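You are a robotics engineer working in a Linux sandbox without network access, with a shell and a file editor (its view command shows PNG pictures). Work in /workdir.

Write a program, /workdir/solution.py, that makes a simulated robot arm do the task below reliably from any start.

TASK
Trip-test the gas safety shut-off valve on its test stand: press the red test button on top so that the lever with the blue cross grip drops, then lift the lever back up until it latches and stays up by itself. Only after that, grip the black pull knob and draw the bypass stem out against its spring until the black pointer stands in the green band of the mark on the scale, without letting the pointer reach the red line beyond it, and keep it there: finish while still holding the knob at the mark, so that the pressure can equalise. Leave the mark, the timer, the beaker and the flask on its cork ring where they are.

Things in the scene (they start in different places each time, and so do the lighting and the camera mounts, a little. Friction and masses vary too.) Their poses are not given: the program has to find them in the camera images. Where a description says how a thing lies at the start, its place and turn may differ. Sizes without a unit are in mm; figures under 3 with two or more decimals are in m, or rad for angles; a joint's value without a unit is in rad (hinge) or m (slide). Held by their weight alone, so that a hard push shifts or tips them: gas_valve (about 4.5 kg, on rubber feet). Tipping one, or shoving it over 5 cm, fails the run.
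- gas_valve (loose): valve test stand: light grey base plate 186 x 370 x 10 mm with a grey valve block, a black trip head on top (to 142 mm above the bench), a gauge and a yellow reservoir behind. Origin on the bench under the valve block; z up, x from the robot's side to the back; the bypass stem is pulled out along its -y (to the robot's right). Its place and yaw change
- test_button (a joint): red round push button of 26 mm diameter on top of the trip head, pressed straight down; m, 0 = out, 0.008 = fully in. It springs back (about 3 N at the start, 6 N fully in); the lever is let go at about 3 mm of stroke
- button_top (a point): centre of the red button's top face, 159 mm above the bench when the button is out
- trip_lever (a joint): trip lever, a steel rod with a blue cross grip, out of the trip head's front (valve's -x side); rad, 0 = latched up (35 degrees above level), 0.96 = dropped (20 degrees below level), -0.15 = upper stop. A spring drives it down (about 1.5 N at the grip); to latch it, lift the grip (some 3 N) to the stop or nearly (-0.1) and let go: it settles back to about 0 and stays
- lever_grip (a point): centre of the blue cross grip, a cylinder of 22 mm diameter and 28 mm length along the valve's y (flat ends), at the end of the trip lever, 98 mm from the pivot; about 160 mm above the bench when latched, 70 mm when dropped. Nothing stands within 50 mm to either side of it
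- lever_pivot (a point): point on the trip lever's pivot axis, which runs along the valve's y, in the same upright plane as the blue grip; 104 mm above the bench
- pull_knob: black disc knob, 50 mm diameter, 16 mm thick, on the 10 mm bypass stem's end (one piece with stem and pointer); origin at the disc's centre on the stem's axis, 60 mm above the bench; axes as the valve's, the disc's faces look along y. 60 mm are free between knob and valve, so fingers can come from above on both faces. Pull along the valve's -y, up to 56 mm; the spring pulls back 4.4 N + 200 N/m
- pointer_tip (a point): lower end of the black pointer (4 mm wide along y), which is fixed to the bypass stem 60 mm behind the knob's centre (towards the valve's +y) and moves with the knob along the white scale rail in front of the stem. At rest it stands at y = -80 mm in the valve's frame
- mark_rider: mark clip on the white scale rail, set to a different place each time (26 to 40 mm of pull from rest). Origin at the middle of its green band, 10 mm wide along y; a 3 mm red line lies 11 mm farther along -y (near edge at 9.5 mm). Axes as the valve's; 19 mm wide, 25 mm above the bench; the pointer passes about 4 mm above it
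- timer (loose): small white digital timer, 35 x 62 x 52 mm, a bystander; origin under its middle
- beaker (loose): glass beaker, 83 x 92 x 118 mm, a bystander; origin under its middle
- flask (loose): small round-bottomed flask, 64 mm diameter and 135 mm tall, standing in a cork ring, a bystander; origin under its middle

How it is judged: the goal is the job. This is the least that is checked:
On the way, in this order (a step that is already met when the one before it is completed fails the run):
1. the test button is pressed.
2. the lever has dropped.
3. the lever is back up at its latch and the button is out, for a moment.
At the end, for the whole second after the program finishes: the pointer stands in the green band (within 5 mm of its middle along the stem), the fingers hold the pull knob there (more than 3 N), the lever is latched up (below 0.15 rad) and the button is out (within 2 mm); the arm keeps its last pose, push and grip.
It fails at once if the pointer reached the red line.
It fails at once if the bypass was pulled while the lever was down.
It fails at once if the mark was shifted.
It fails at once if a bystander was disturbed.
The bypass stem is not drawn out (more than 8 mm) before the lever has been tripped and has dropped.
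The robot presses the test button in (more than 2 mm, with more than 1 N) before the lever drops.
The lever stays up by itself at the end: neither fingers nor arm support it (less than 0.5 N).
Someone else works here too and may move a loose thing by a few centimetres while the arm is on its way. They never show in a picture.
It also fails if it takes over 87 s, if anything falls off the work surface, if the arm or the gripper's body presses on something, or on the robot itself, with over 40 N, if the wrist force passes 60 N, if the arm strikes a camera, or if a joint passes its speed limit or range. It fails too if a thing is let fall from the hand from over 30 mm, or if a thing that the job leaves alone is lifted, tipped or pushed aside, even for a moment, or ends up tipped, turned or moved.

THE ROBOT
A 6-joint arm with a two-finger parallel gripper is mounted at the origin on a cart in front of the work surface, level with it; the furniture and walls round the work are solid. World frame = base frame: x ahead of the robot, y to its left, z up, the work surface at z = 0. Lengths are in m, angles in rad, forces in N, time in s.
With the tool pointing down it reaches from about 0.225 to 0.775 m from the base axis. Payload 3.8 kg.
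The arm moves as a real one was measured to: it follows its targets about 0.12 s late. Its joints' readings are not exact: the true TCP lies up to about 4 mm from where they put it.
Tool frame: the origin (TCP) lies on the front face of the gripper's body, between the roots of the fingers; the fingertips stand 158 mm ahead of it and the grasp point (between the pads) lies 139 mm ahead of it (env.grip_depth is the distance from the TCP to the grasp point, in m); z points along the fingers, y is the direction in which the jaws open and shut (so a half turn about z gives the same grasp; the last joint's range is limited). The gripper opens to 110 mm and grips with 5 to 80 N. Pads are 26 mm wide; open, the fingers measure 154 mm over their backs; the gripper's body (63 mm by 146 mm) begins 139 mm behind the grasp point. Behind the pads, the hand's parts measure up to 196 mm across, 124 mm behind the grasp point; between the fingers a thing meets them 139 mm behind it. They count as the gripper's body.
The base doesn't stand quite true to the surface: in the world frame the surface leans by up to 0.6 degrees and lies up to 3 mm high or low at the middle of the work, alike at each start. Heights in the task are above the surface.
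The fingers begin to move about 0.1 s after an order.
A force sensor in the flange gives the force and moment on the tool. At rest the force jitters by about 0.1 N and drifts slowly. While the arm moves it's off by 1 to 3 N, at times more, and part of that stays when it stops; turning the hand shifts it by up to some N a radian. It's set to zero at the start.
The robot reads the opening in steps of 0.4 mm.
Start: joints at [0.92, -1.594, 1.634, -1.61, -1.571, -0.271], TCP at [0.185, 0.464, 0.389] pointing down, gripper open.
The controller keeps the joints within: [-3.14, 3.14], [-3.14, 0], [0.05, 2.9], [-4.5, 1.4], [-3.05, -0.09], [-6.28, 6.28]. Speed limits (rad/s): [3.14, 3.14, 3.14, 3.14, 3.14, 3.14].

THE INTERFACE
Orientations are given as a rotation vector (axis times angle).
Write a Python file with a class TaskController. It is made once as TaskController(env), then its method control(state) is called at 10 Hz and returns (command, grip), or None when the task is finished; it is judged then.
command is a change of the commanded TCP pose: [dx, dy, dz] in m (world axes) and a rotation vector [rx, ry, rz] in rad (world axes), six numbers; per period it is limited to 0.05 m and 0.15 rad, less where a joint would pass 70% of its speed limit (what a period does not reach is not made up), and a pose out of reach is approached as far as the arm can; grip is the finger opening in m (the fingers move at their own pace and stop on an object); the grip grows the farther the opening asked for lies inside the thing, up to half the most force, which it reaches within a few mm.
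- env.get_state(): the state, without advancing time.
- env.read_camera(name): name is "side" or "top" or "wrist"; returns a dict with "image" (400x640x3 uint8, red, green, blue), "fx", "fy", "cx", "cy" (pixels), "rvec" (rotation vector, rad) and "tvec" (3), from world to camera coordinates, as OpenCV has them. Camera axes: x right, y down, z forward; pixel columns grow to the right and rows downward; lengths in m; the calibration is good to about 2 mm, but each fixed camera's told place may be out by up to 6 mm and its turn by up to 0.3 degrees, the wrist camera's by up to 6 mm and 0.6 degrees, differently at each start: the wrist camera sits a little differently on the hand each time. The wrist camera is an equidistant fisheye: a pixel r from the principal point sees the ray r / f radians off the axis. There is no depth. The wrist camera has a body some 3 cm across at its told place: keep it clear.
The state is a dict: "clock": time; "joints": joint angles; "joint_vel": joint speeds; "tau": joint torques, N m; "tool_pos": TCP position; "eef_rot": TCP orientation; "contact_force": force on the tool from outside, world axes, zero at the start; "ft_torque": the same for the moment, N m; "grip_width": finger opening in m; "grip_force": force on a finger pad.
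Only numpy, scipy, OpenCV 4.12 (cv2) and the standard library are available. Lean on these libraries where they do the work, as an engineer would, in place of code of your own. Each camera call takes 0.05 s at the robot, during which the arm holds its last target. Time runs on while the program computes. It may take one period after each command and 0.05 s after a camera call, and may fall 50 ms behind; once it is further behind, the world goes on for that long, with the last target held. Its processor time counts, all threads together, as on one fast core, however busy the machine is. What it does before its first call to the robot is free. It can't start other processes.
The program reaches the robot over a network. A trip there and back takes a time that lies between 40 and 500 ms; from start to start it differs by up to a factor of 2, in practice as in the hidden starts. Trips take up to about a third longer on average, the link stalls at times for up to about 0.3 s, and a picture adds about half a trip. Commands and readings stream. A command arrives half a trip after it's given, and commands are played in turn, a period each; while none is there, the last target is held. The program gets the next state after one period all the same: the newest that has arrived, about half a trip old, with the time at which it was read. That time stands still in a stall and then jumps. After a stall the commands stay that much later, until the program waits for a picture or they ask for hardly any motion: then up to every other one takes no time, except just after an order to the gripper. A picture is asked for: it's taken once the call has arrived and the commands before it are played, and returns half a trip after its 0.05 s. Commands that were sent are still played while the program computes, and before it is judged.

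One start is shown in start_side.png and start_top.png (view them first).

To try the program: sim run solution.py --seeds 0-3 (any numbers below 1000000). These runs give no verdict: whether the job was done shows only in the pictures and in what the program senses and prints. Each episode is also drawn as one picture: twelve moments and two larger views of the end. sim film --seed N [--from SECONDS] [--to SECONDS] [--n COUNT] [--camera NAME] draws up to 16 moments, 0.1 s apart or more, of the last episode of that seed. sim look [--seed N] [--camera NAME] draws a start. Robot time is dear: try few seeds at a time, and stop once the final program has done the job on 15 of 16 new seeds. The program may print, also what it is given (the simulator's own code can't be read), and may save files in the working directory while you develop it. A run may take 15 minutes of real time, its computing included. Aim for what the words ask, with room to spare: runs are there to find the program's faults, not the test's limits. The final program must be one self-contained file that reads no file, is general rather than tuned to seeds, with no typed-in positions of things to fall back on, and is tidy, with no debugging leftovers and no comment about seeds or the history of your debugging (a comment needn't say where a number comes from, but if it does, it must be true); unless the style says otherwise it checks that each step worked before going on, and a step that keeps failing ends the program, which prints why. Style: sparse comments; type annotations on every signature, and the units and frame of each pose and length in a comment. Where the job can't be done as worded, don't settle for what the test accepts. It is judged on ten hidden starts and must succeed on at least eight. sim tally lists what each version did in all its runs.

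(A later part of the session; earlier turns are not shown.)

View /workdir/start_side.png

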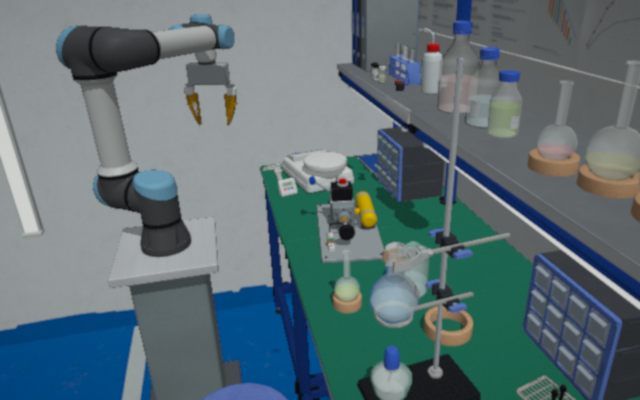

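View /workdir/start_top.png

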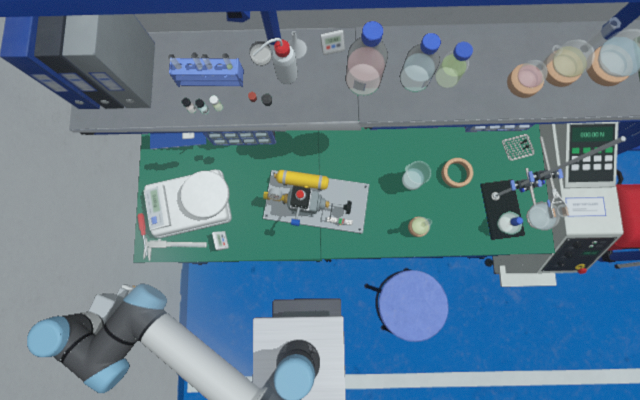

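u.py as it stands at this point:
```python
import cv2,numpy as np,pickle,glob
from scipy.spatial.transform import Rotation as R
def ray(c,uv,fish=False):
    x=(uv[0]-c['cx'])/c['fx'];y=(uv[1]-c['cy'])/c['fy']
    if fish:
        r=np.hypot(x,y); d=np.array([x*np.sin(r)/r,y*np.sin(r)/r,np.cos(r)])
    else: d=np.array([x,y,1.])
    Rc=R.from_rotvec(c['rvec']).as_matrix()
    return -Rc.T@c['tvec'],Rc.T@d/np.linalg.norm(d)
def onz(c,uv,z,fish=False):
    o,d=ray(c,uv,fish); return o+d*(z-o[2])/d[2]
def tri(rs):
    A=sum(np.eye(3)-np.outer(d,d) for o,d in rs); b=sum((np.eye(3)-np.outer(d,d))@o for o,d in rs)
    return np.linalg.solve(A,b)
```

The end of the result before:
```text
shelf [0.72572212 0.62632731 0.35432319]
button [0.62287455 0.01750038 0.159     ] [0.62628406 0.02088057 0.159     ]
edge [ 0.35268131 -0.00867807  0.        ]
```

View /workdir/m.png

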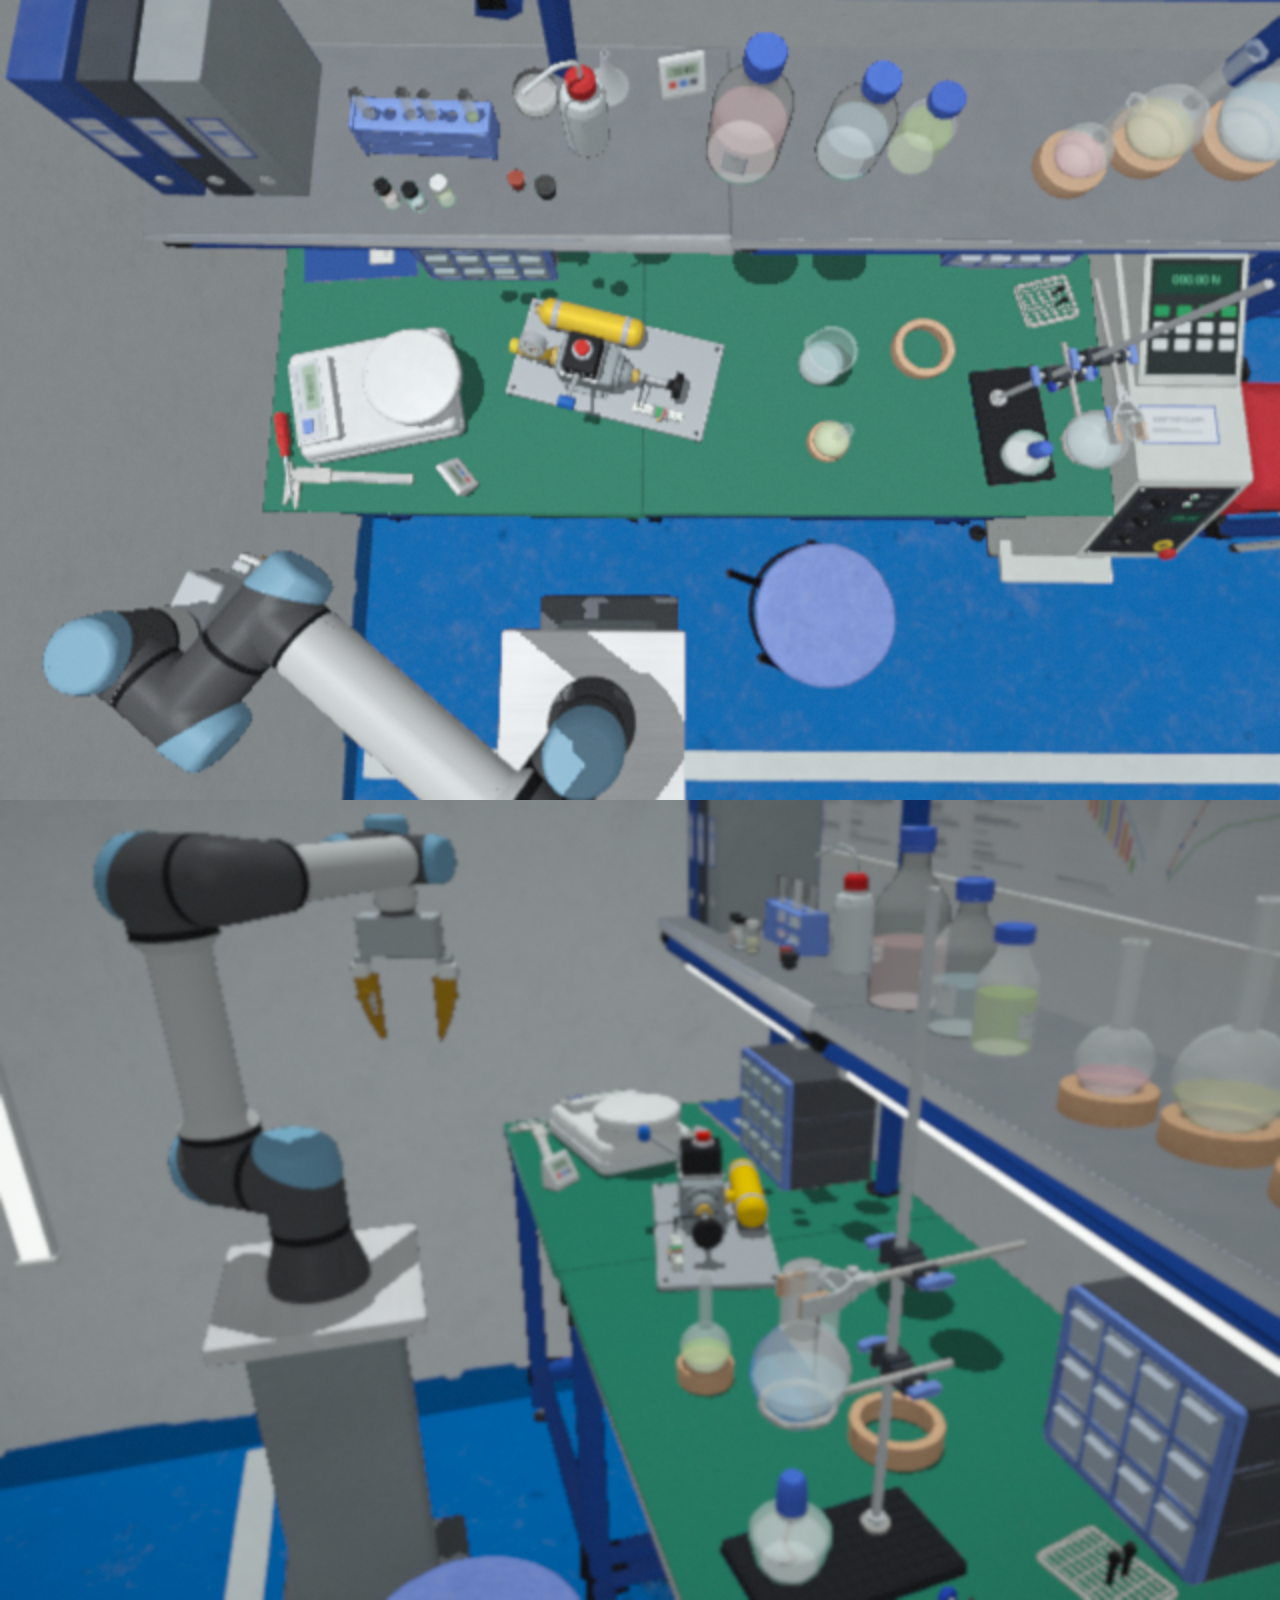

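```bash
cd /workdir; sed -i 's/\.3<a\[0\]<\.62/.3<a[0]<.69/' survey.py; sim run survey.py --seeds 0-0; python3 -c "
from u import *
d,l=pickle.load(open(sorted(glob.glob('data/s_*'))[0],'rb'))
ims=[c['image'][...,::-1] for c in d[1:]]
cv2.imwrite('m.png',np.vstack([np.hstack(ims[i:i+2]) for i in (0,2,4,6)]))
"
```

View /workdir/m.png

```text
seed 0: stopped at 0.00 s: the program stopped with an error, or used up its computing time (0.0 s)
  peaks (forces smoothed over 0.04 s; joint_speed as a share of its limit): {'wrist_N': 0.0, 'joint_speed': 0.0}
  printed:
    Traceback (most recent call last):
      File "/workdir/survey.py", line 3, in <module>
        from u import onz
    ModuleNotFoundError: No module named 'u'
1 run
Traceback (most recent call last):
  File "<string>", line 3, in <module>
    d,l=pickle.load(open(sorted(glob.glob('data/s_*'))[0],'rb'))
                         ~~~~~~~~~~~~~~~~~~~~~~~~~~~~~^^^
IndexError: list index out of range
```

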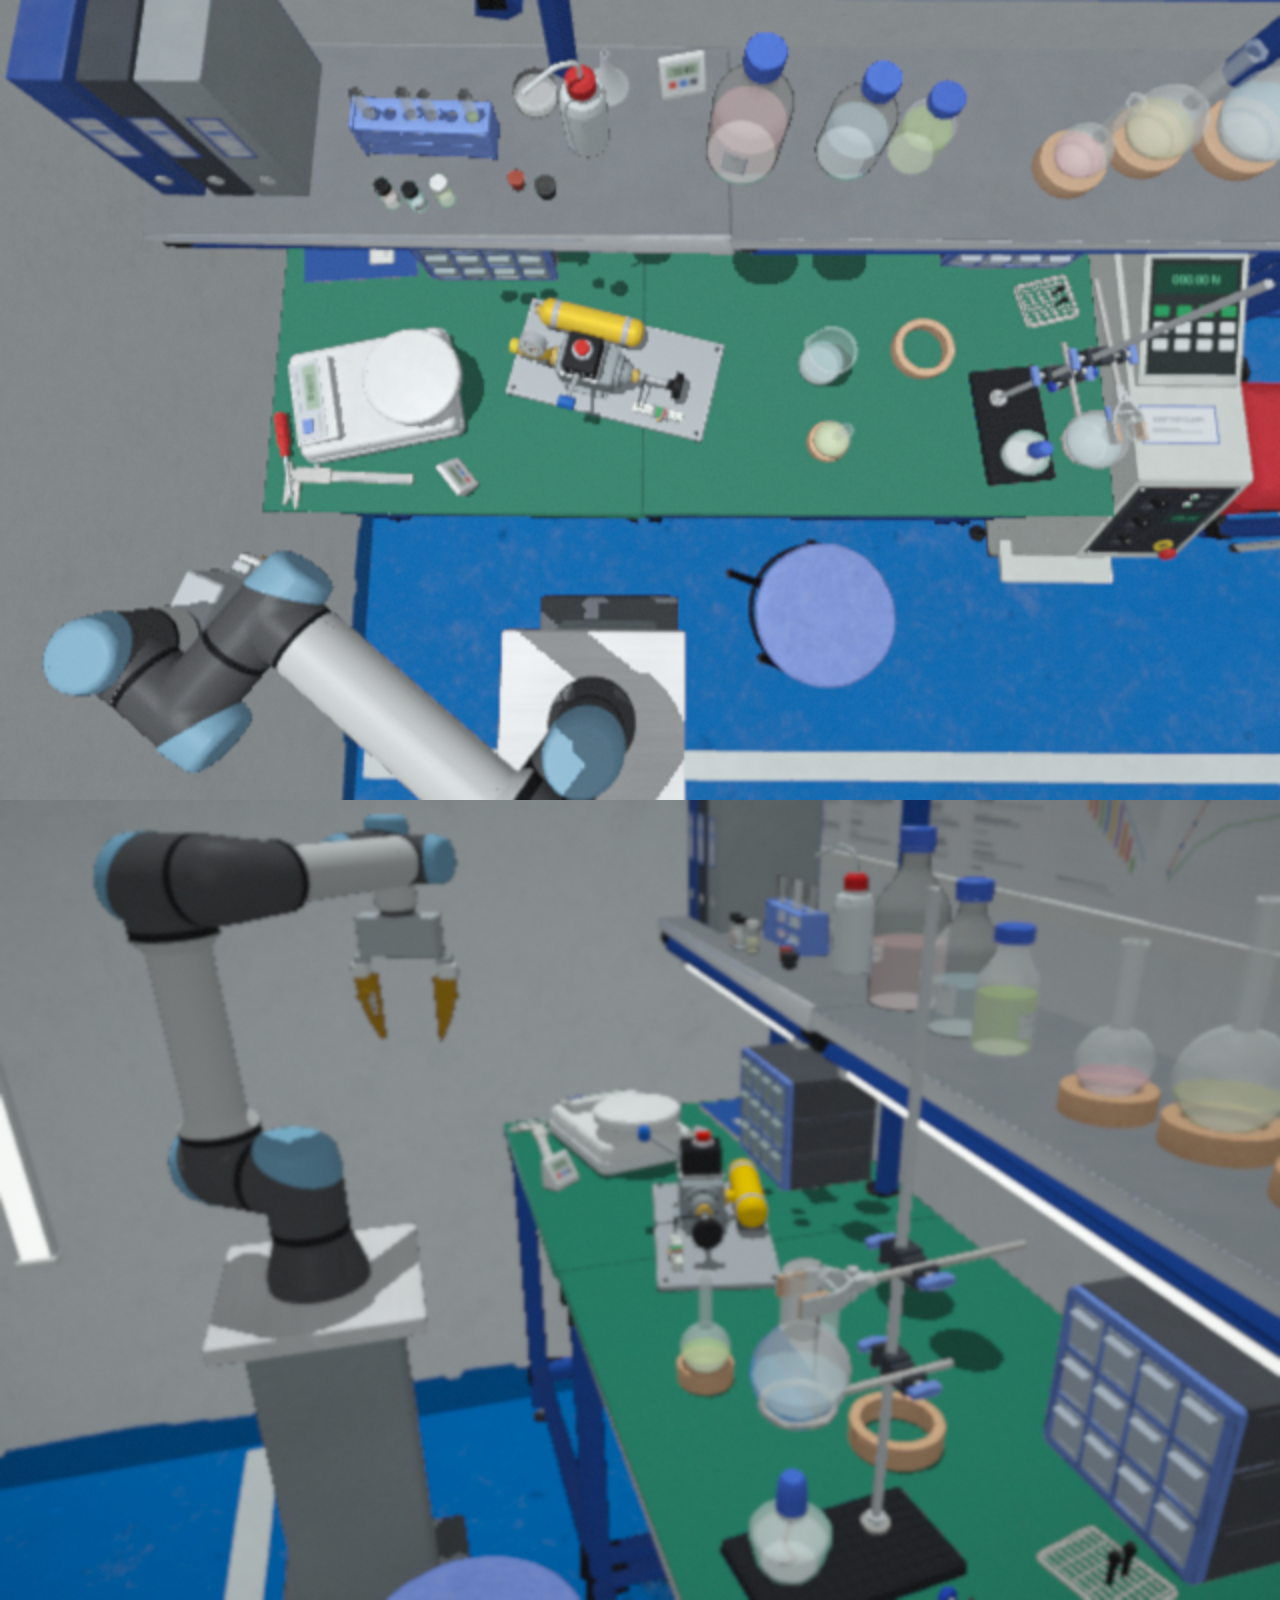

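```bash
cd /workdir; (cat u.py; grep -v 'from u import' survey.py) > survey2.py; sim run survey2.py --seeds 0-0; python3 -c "
from u import *
d,l=pickle.load(open(sorted(glob.glob('data/s_*'))[0],'rb'))
ims=[c['image'][...,::-1] for c in d[1:]]
cv2.imwrite('m.png',np.vstack([np.hstack(ims[i:i+2]) for i in (0,2,4,6)]))
"
```

View /workdir/m.png

```text
seed 0: ran (19.04 s)
  peaks (forces smoothed over 0.04 s; joint_speed as a share of its limit): {'wrist_N': 1.58, 'joint_speed': 0.4}
  printed:
    [0.62541527 0.01900773 0.16      ] [0.53171522 0.04322357 0.16      ] -0.2529062957594498 0.09677864574820644
    5.0333 [-3.52908447e-06  1.19642979e-06 -3.94469846e-06] [-0.23 -1.45  1.4  -1.52 -1.57 -3.12] [-8.13 -5.91 -0.13] 0.109863
    6.4833 [-4.90007058e-06  4.77868996e-08 -3.11028518e-06] [-0.19 -1.28  1.35 -1.64 -1.57 -3.07] [-8.11 -5.74 -0.22] 0.109863
    8.3333 [-7.22354340e-06  4.83678693e-07  4.22388625e-06] [-0.19 -1.28  1.35 -1.64 -1.57 -3.07] [-7.84 -6.23 -0.4 ] 0.000351
    9.8583 [-4.26406052e-06  1.45039913e-06 -4.11902534e-06] [-0.17 -1.54  1.65 -1.68 -1.57 -3.06] [-8.11 -6.17 -0.55] 0.060021000000000005
    11.725 [-7.24369868e-06 -5.26098627e-07  2.98966094e-06] [-0.43 -1.46  1.57 -1.68 -1.57 -3.32] [-8.37 -5.77 -0.27] 0.060021000000000005
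    13.1583 [-7.26390539e-06  9.47761386e-07 -2.66877431e-06] [-0.42 -1.31  1.59 -1.85 -1.57 -3.31] [-7.97 -6.05  0.12] 0.060021000000000005
    17.65 [-3.31236745e-06 -1.58179375e-07  4.99488345e-06] [-0.31 -1.45  1.5  -1.62 -1.57 -1.62] [-0.89 -0.28 -0.21] 0.060021000000000005
seed 0 drawn, picture: /workdir/pics/film_4_0.png
1 run
```

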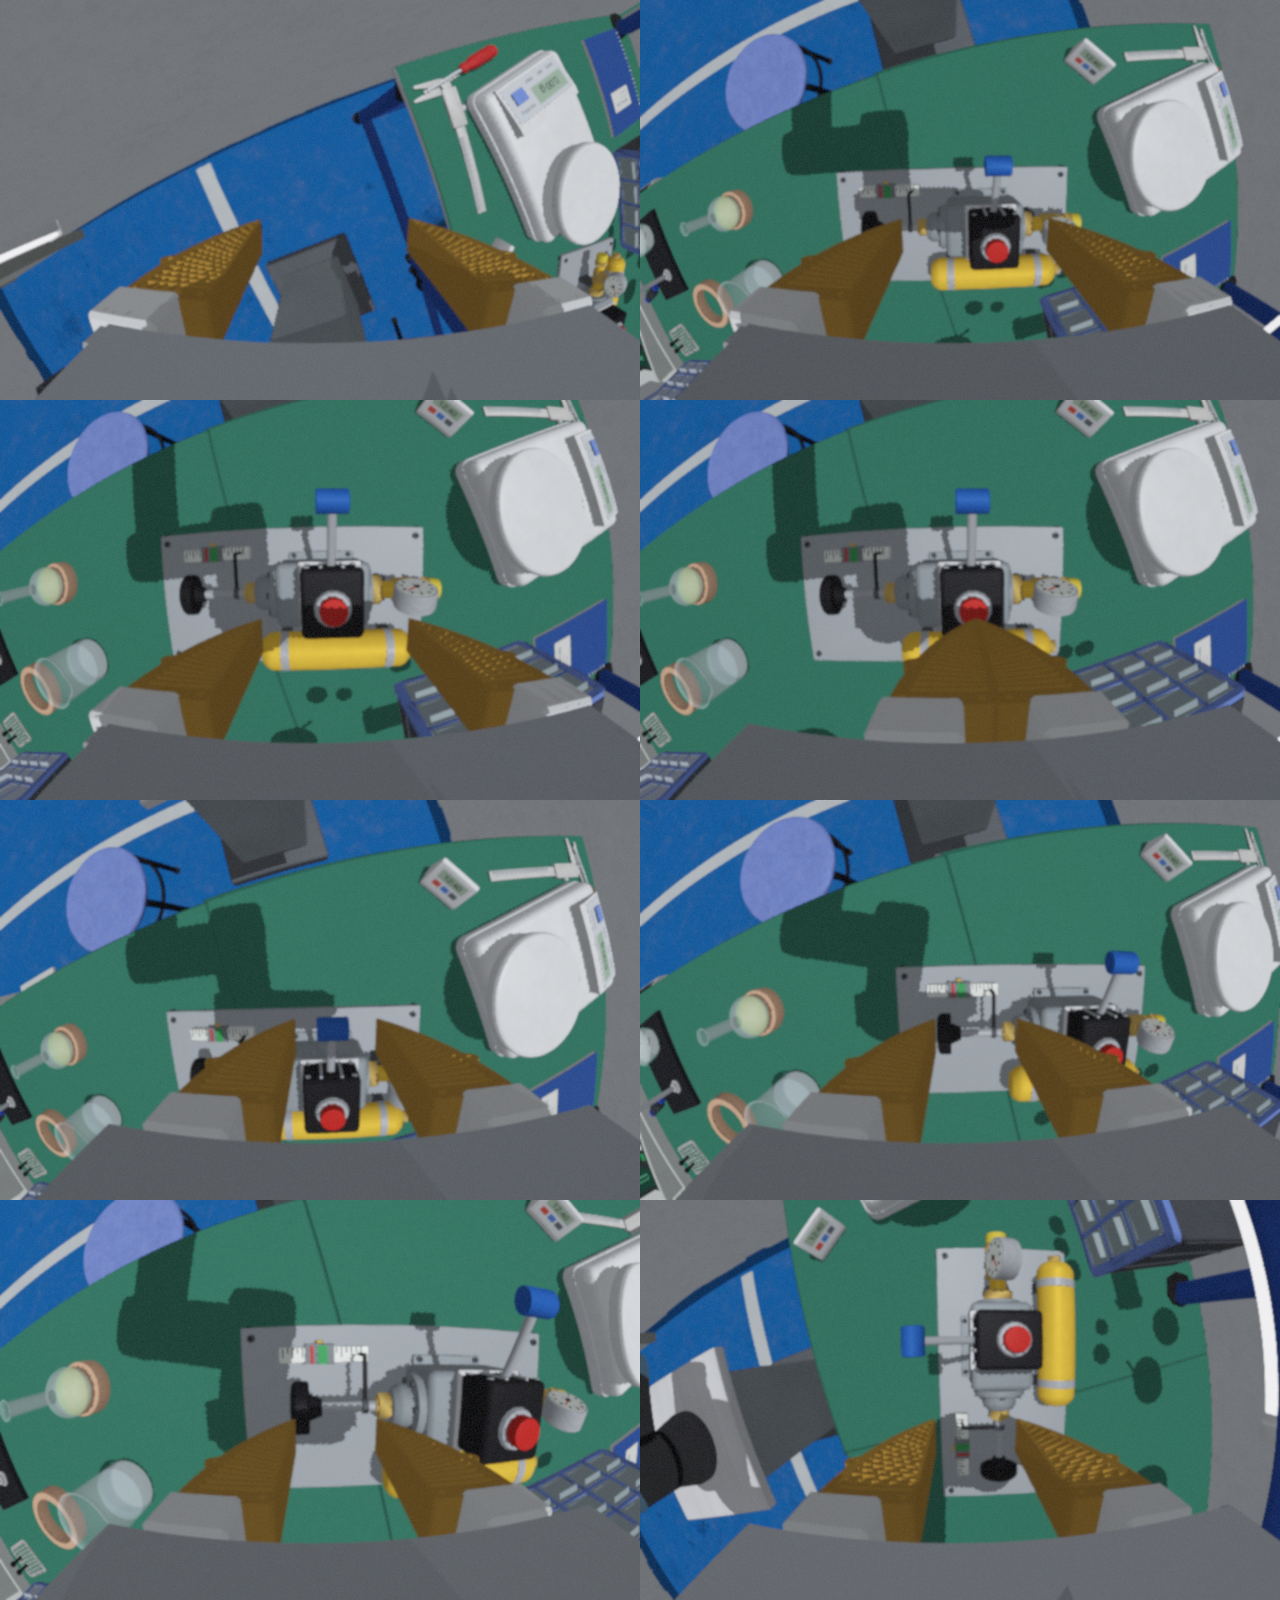

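```bash
cd /workdir; python3 -c "
from u import *
d,l=pickle.load(open(sorted(glob.glob('data/s_*'))[0],'rb'))
ims=[c['image'][...,::-1] for c in d]
z=lambda im,x,y,w,h,k: cv2.resize(im[y:y+h,x:x+w],None,fx=k,fy=k,interpolation=cv2.INTER_CUBIC)
cv2.imwrite('m.png',np.vstack([z(ims[7],230,110,200,130,7),z(ims[4],270,170,140,70,10)]))
cv2.imwrite('w.png',np.vstack([z(ims[3],140,70,320,210,4),z(ims[1],230,200,213,60,6)[:,:1278].repeat(1,0)[:, np.r_[0:1278,0,0]]]))
"
```

View /workdir/m.png

View /workdir/w.png

View /workdir/pics/film_4_0.png

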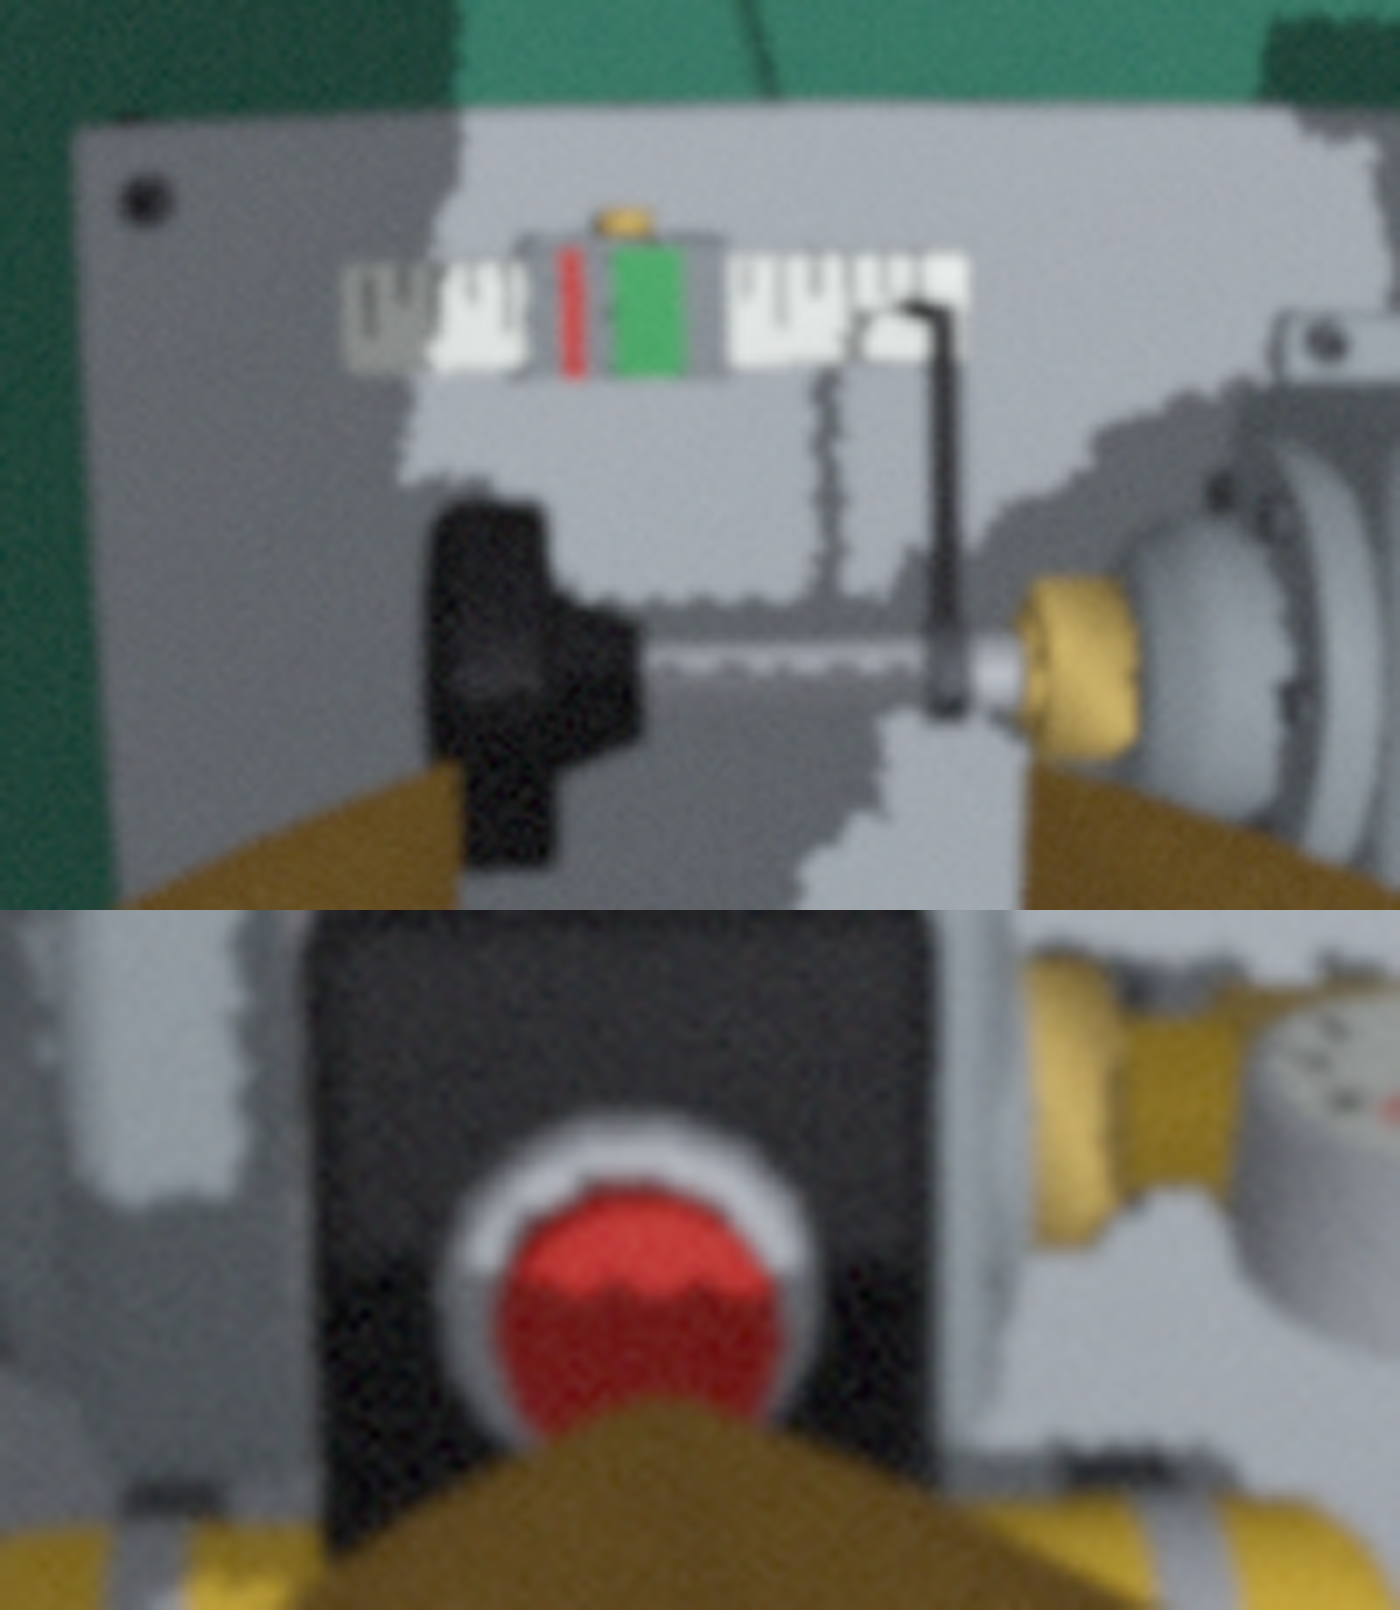

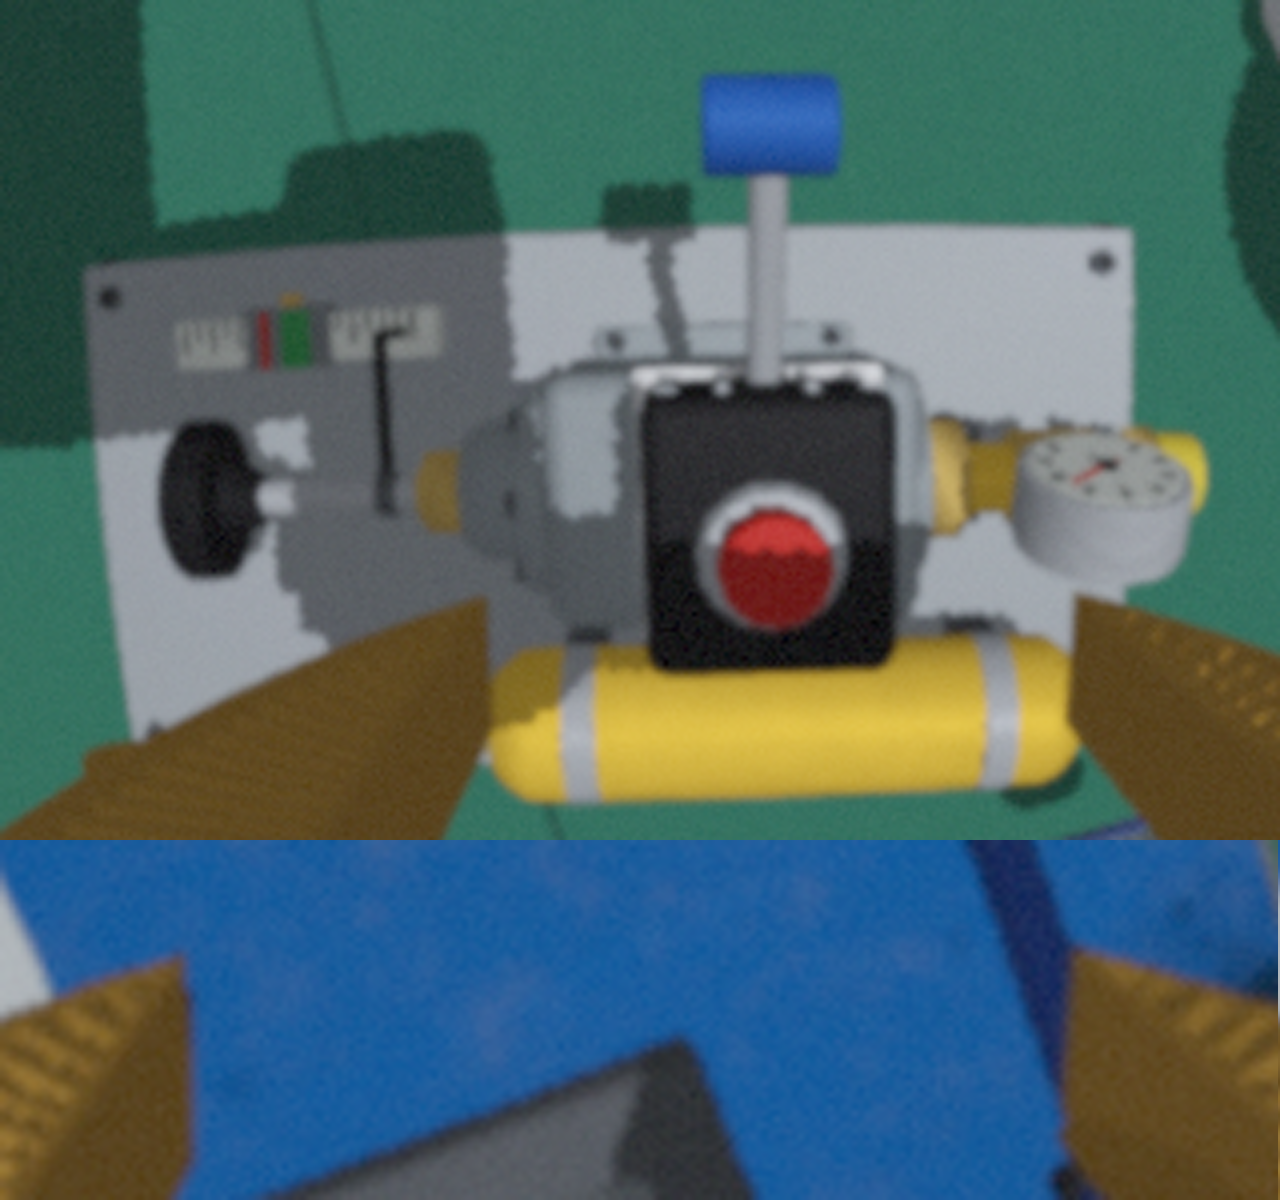

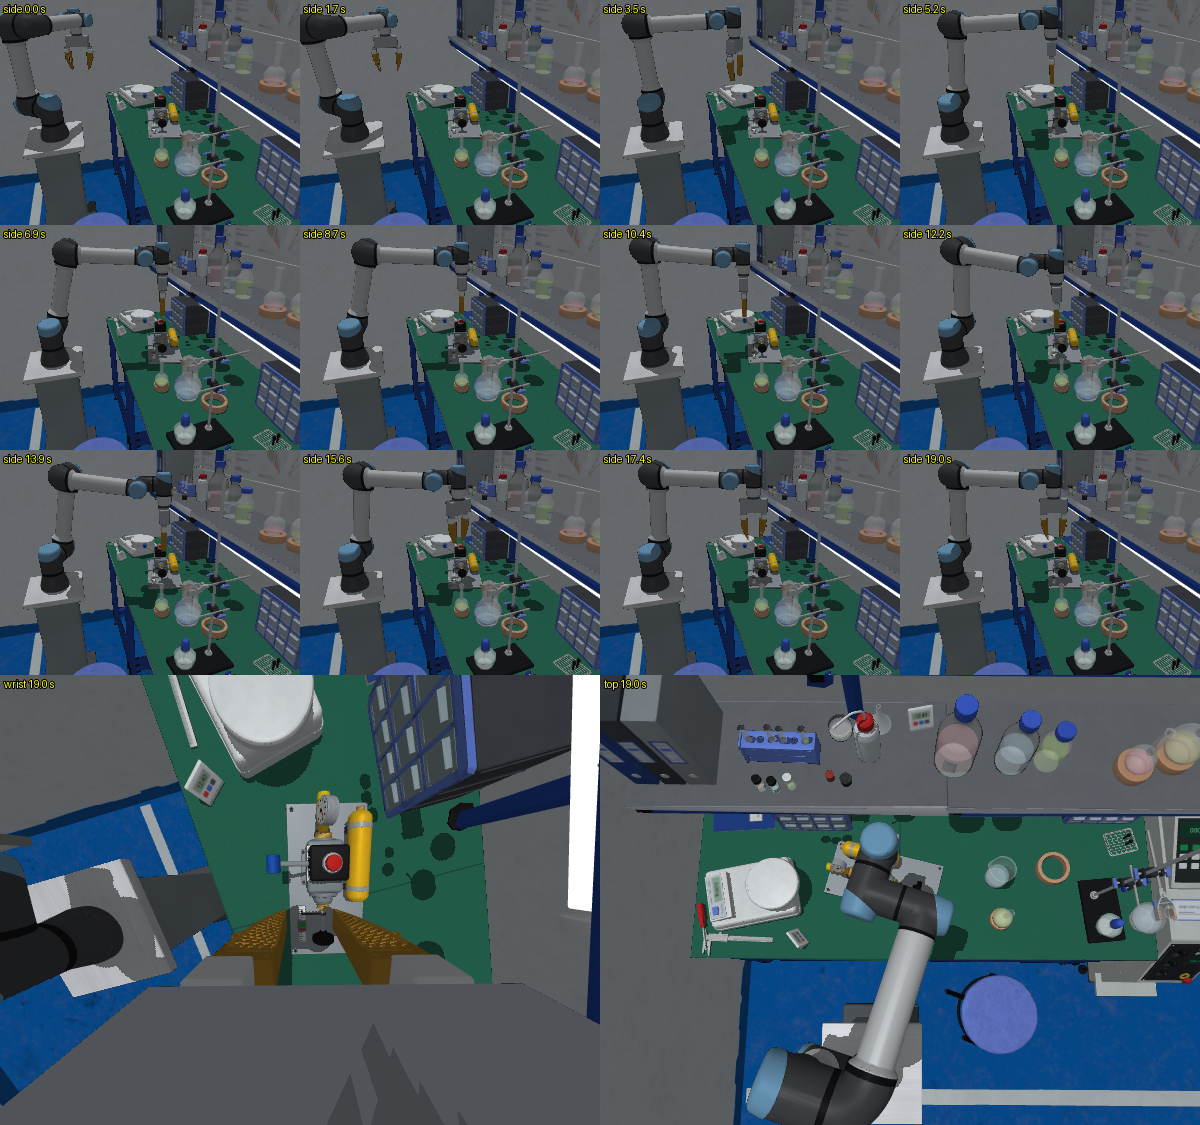

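```bash
cd /workdir; cat > ba.py <<'E'
from u import *
from scipy.optimize import least_squares
d,l=pickle.load(open(sorted(glob.glob('data/s_*'))[0],'rb'))
def proj(c,P,e):
    Rc=R.from_rotvec(c['rvec']).as_matrix(); q=Rc@P+c['tvec']; q=R.from_rotvec(e[3:]).apply(q-e[:3])
    r=np.hypot(*q[:2]); return np.array([c['cx'],c['cy']])+c['fx']*np.arctan2(r,q[2])*q[:2]/r
P0=dict(btn=onz(d[3],(333,212),.159,1),blue=onz(d[3],(332,101),.16,1),green=onz(d[7],(323,154),.025,1),red=onz(d[7],(312,154),.025,1),s1=onz(d[7],(251,138),.011,1),s2=onz(d[3],(415,135),.011,1))
obs=[]
for i in (2,3,5,6,7,8):
    c=d[i]; h=cv2.cvtColor(c['image'],cv2.COLOR_RGB2HSV).astype(int); H,S,V=h.transpose(2,0,1)
    for k,P in P0.items():
        u=proj(c,P,np.zeros(6))
        if k in('btn','red'): m=((H<8)|(H>172))&(S>(120 if k=='btn' else 80))&(V>40)
        elif k=='blue': m=(H>102)&(H<120)&(S>140)&(V>45)
        elif k=='green': m=(H>55)&(H<75)&(S>90)
        else:
            g=cv2.morphologyEx(V.astype(np.uint8),cv2.MORPH_BLACKHAT,np.ones((9,9),np.uint8)); m=g>.3*(g+V)
        n,lb,st,ce=cv2.connectedComponentsWithStats(m.astype(np.uint8))
        j=1+np.argmin(np.linalg.norm(ce[1:]-u,axis=1))
        ok=np.linalg.norm(ce[j]-u)<9 and not (i==6 and k=='btn') and not(i==5 and k in('green','red'))
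        print(i,k,(ce[j]-u).round(1),st[j,4],h[int(ce[j,1]+.5),int(ce[j,0]+.5)],ok)
        if ok: obs.append((i,k,ce[j]))
K=list(P0)
def res(x):
    P=dict(zip(K,x[6:].reshape(-1,3)))
    return np.r_[np.concatenate([proj(d[i],P[k],x[:6])-u for i,k,u in obs]),x[:3]/.004*.5,x[3:6]/.006*.5]
s=least_squares(res,np.r_[np.zeros(6),np.concatenate(list(P0.values()))],loss='soft_l1',f_scale=.5,x_scale=.001)
print(s.x[:6].round(4),res(s.x).round(1))
P=dict(zip(K,s.x[6:].reshape(-1,3))); e=s.x[:6]
v=P['s2']-P['s1']; yaw=np.arctan2(-v[0],v[1]); print(yaw)
Z=R.from_euler('z',-yaw); V=lambda p:(Z.apply(p-np.r_[P['btn'][:2],0])*1000).round(1)
for k in K: print(k,V(P[k]))
def cor(c):
    c=dict(c); Rc=R.from_rotvec(c['rvec']); E=R.from_rotvec(e[3:]); c['rvec']=(E*Rc).as_rotvec(); c['tvec']=E.apply(c['tvec']-e[:3]); return c
c=cor(d[7]); z=lambda x,y:(230+(x+.5)/7-.5,110+(y+.5)/7-.5)
for n,p,h in [('knobL',z(425,670),.085),('knobR',z(550,680),.085),('knobfront',z(490,500),.065),('knobback',z(500,868),.055),('hub',z(642,680),.06),('elbow',z(942,308),.06),('tip',z(900,303),.029),('arm',z(945,500),.06),('root',z(946,690),.06),('corner',z(75,128),.01)]:
    print(n,V(onz(c,p,h,1)))
for i,us in((1,[(260.3,218.5),(408.3,217.2)]),(3,[(261.3,218.7),(408.8,218.2)])):
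  c=cor(d[i]); st=c.get('st',l[0][0]); Rt=R.from_rotvec(st['eef_rot'])
  print([Rt.inv().apply(onz(c,u,st['tool_pos'][2]-.158,1)-st['tool_pos']).round(4) for u in us])
E
python3 ba.py
```

```text
2 btn [ 0.3 -0. ] 431 [  0 188 186] True
2 blue [ 0.5 -0.6] 508 [108 183 185] True
2 green [-2.6  1.4] 73 [ 68 163  86] True
2 red [-2.4  1.6] 31 [  0 134  99] True
2 s1 [-1.9  1.4] 14 [125  21  72] True
2 s2 [-0.2  0.1] 17 [109  37  75] True
3 btn [0.4 0. ] 640 [  2 205 113] True
3 blue [ 0.2 -0.3] 824 [109 178 185] True
3 green [-3.6  1.4] 94 [ 67 139  90] True
3 red [-3.4  1.5] 38 [179 137  97] True
3 s1 [-3.   1.5] 21 [120   6  41] True
3 s2 [-0.1  0.1] 22 [110  28  81] True
5 btn [ 1.4 -0.3] 547 [  1 196 187] True
5 blue [0.9 1.6] 673 [110 183 114] True
5 green [-2.3  2.2] 79 [ 68 151 150] False
5 red [-2.4  2.3] 33 [  0 124 165] False
5 s1 [-1.9  2.5] 16 [113  28  73] True
5 s2 [0.5 0.5] 19 [113  27  75] True
6 btn [ 3.4 -8.1] 198 [  1 195 186] False
6 blue [ 2.  -1.6] 666 [108 191 180] True
6 green [-0.9  0.4] 99 [ 70 141 157] True
6 red [-0.6  1.5] 35 [179 134 166] True
6 s1 [-0.5  0.9] 22 [98 26 39] True
6 s2 [ 0.6 -0.7] 18 [109  27  75] True
7 btn [-0.7 -2.9] 914 [  1 190 192] True
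7 blue [ 3.5 -1.6] 1185 [108 193 182] True
7 green [-0.9  0.1] 156 [ 70 135 168] True
7 red [-0.6  0.7] 65 [  0 142 192] True
7 s1 [-0.8  0.3] 38 [114  35  36] True
7 s2 [ 0.6 -0.8] 25 [105  22  71] True
8 btn [-5.3  3. ] 547 [  1 182 191] True
8 blue [-5.5  3.7] 718 [108 188 183] True
8 green [-3.5  4.5] 81 [ 69 154  83] True
8 red [-3.1  4.2] 36 [179 151  96] True
8 s1 [-2.9  3.6] 13 [101  30  68] True
8 s2 [-4.3  1.3] 19 [120  19  79] True
[-0.0016 -0.0039 -0.0006 -0.     -0.0068 -0.0107] [-0.1 -0.5 -0.   0.7  0.2  0.   0.2  0.3  0.   0.2  0.1  0.  -0.1 -0.1
 -0.  -0.2  0.1 -0.3 -0.   0.1  0.1 -0.2  0.  -0.1 -0.  -0.2  0.4 -0.
 -0.1  0.2  0.   0.1  0.   0.7 -0.1  0.4 -0.  -0.2 -0.1  0.1 -0.2  0.1
  0.1  0.6 -0.2 -0.2 -0.1 -0.1 -0.  -0.2 -0.1 -0.1  0.  -0.1  0.2 -0.1
 -0.2  0.1  0.1  0.   0.1  0.1 -0.1 -0.2 -0.   0.  -0.2 -0.5 -0.1 -0.
 -0.6 -0.9]
-0.2379899980516959
btn [  0.    0.  157.7]
blue [-96.5   0.3 164.3]
green [ -51.3 -148.1   33.1]
red [ -51.  -158.8   33.7]
s1 [ -70.1 -223.5   18.6]
s2 [-70.1 120.7  15. ]
knobL [ -10.5 -177.2   85. ]
knobR [  -8.9 -161.9   85. ]
knobfront [ -28.7 -169.7   65. ]
knobback [  24.3 -170.6   55. ]
hub [  -3.2 -150.3   60. ]
elbow [ -52.3 -109.7   60. ]
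tip [ -51.7 -111.1   29. ]
arm [ -26.7 -109.4   60. ]
root [  -0.8 -109.1   60. ]
corner [ -82.2 -236.    10. ]
[array([-0.0127,  0.0559,  0.158 ]), array([-0.0124, -0.0563,  0.158 ])]
[array([-0.0126,  0.0552,  0.158 ]), array([-0.0116, -0.0568,  0.158 ])]
```

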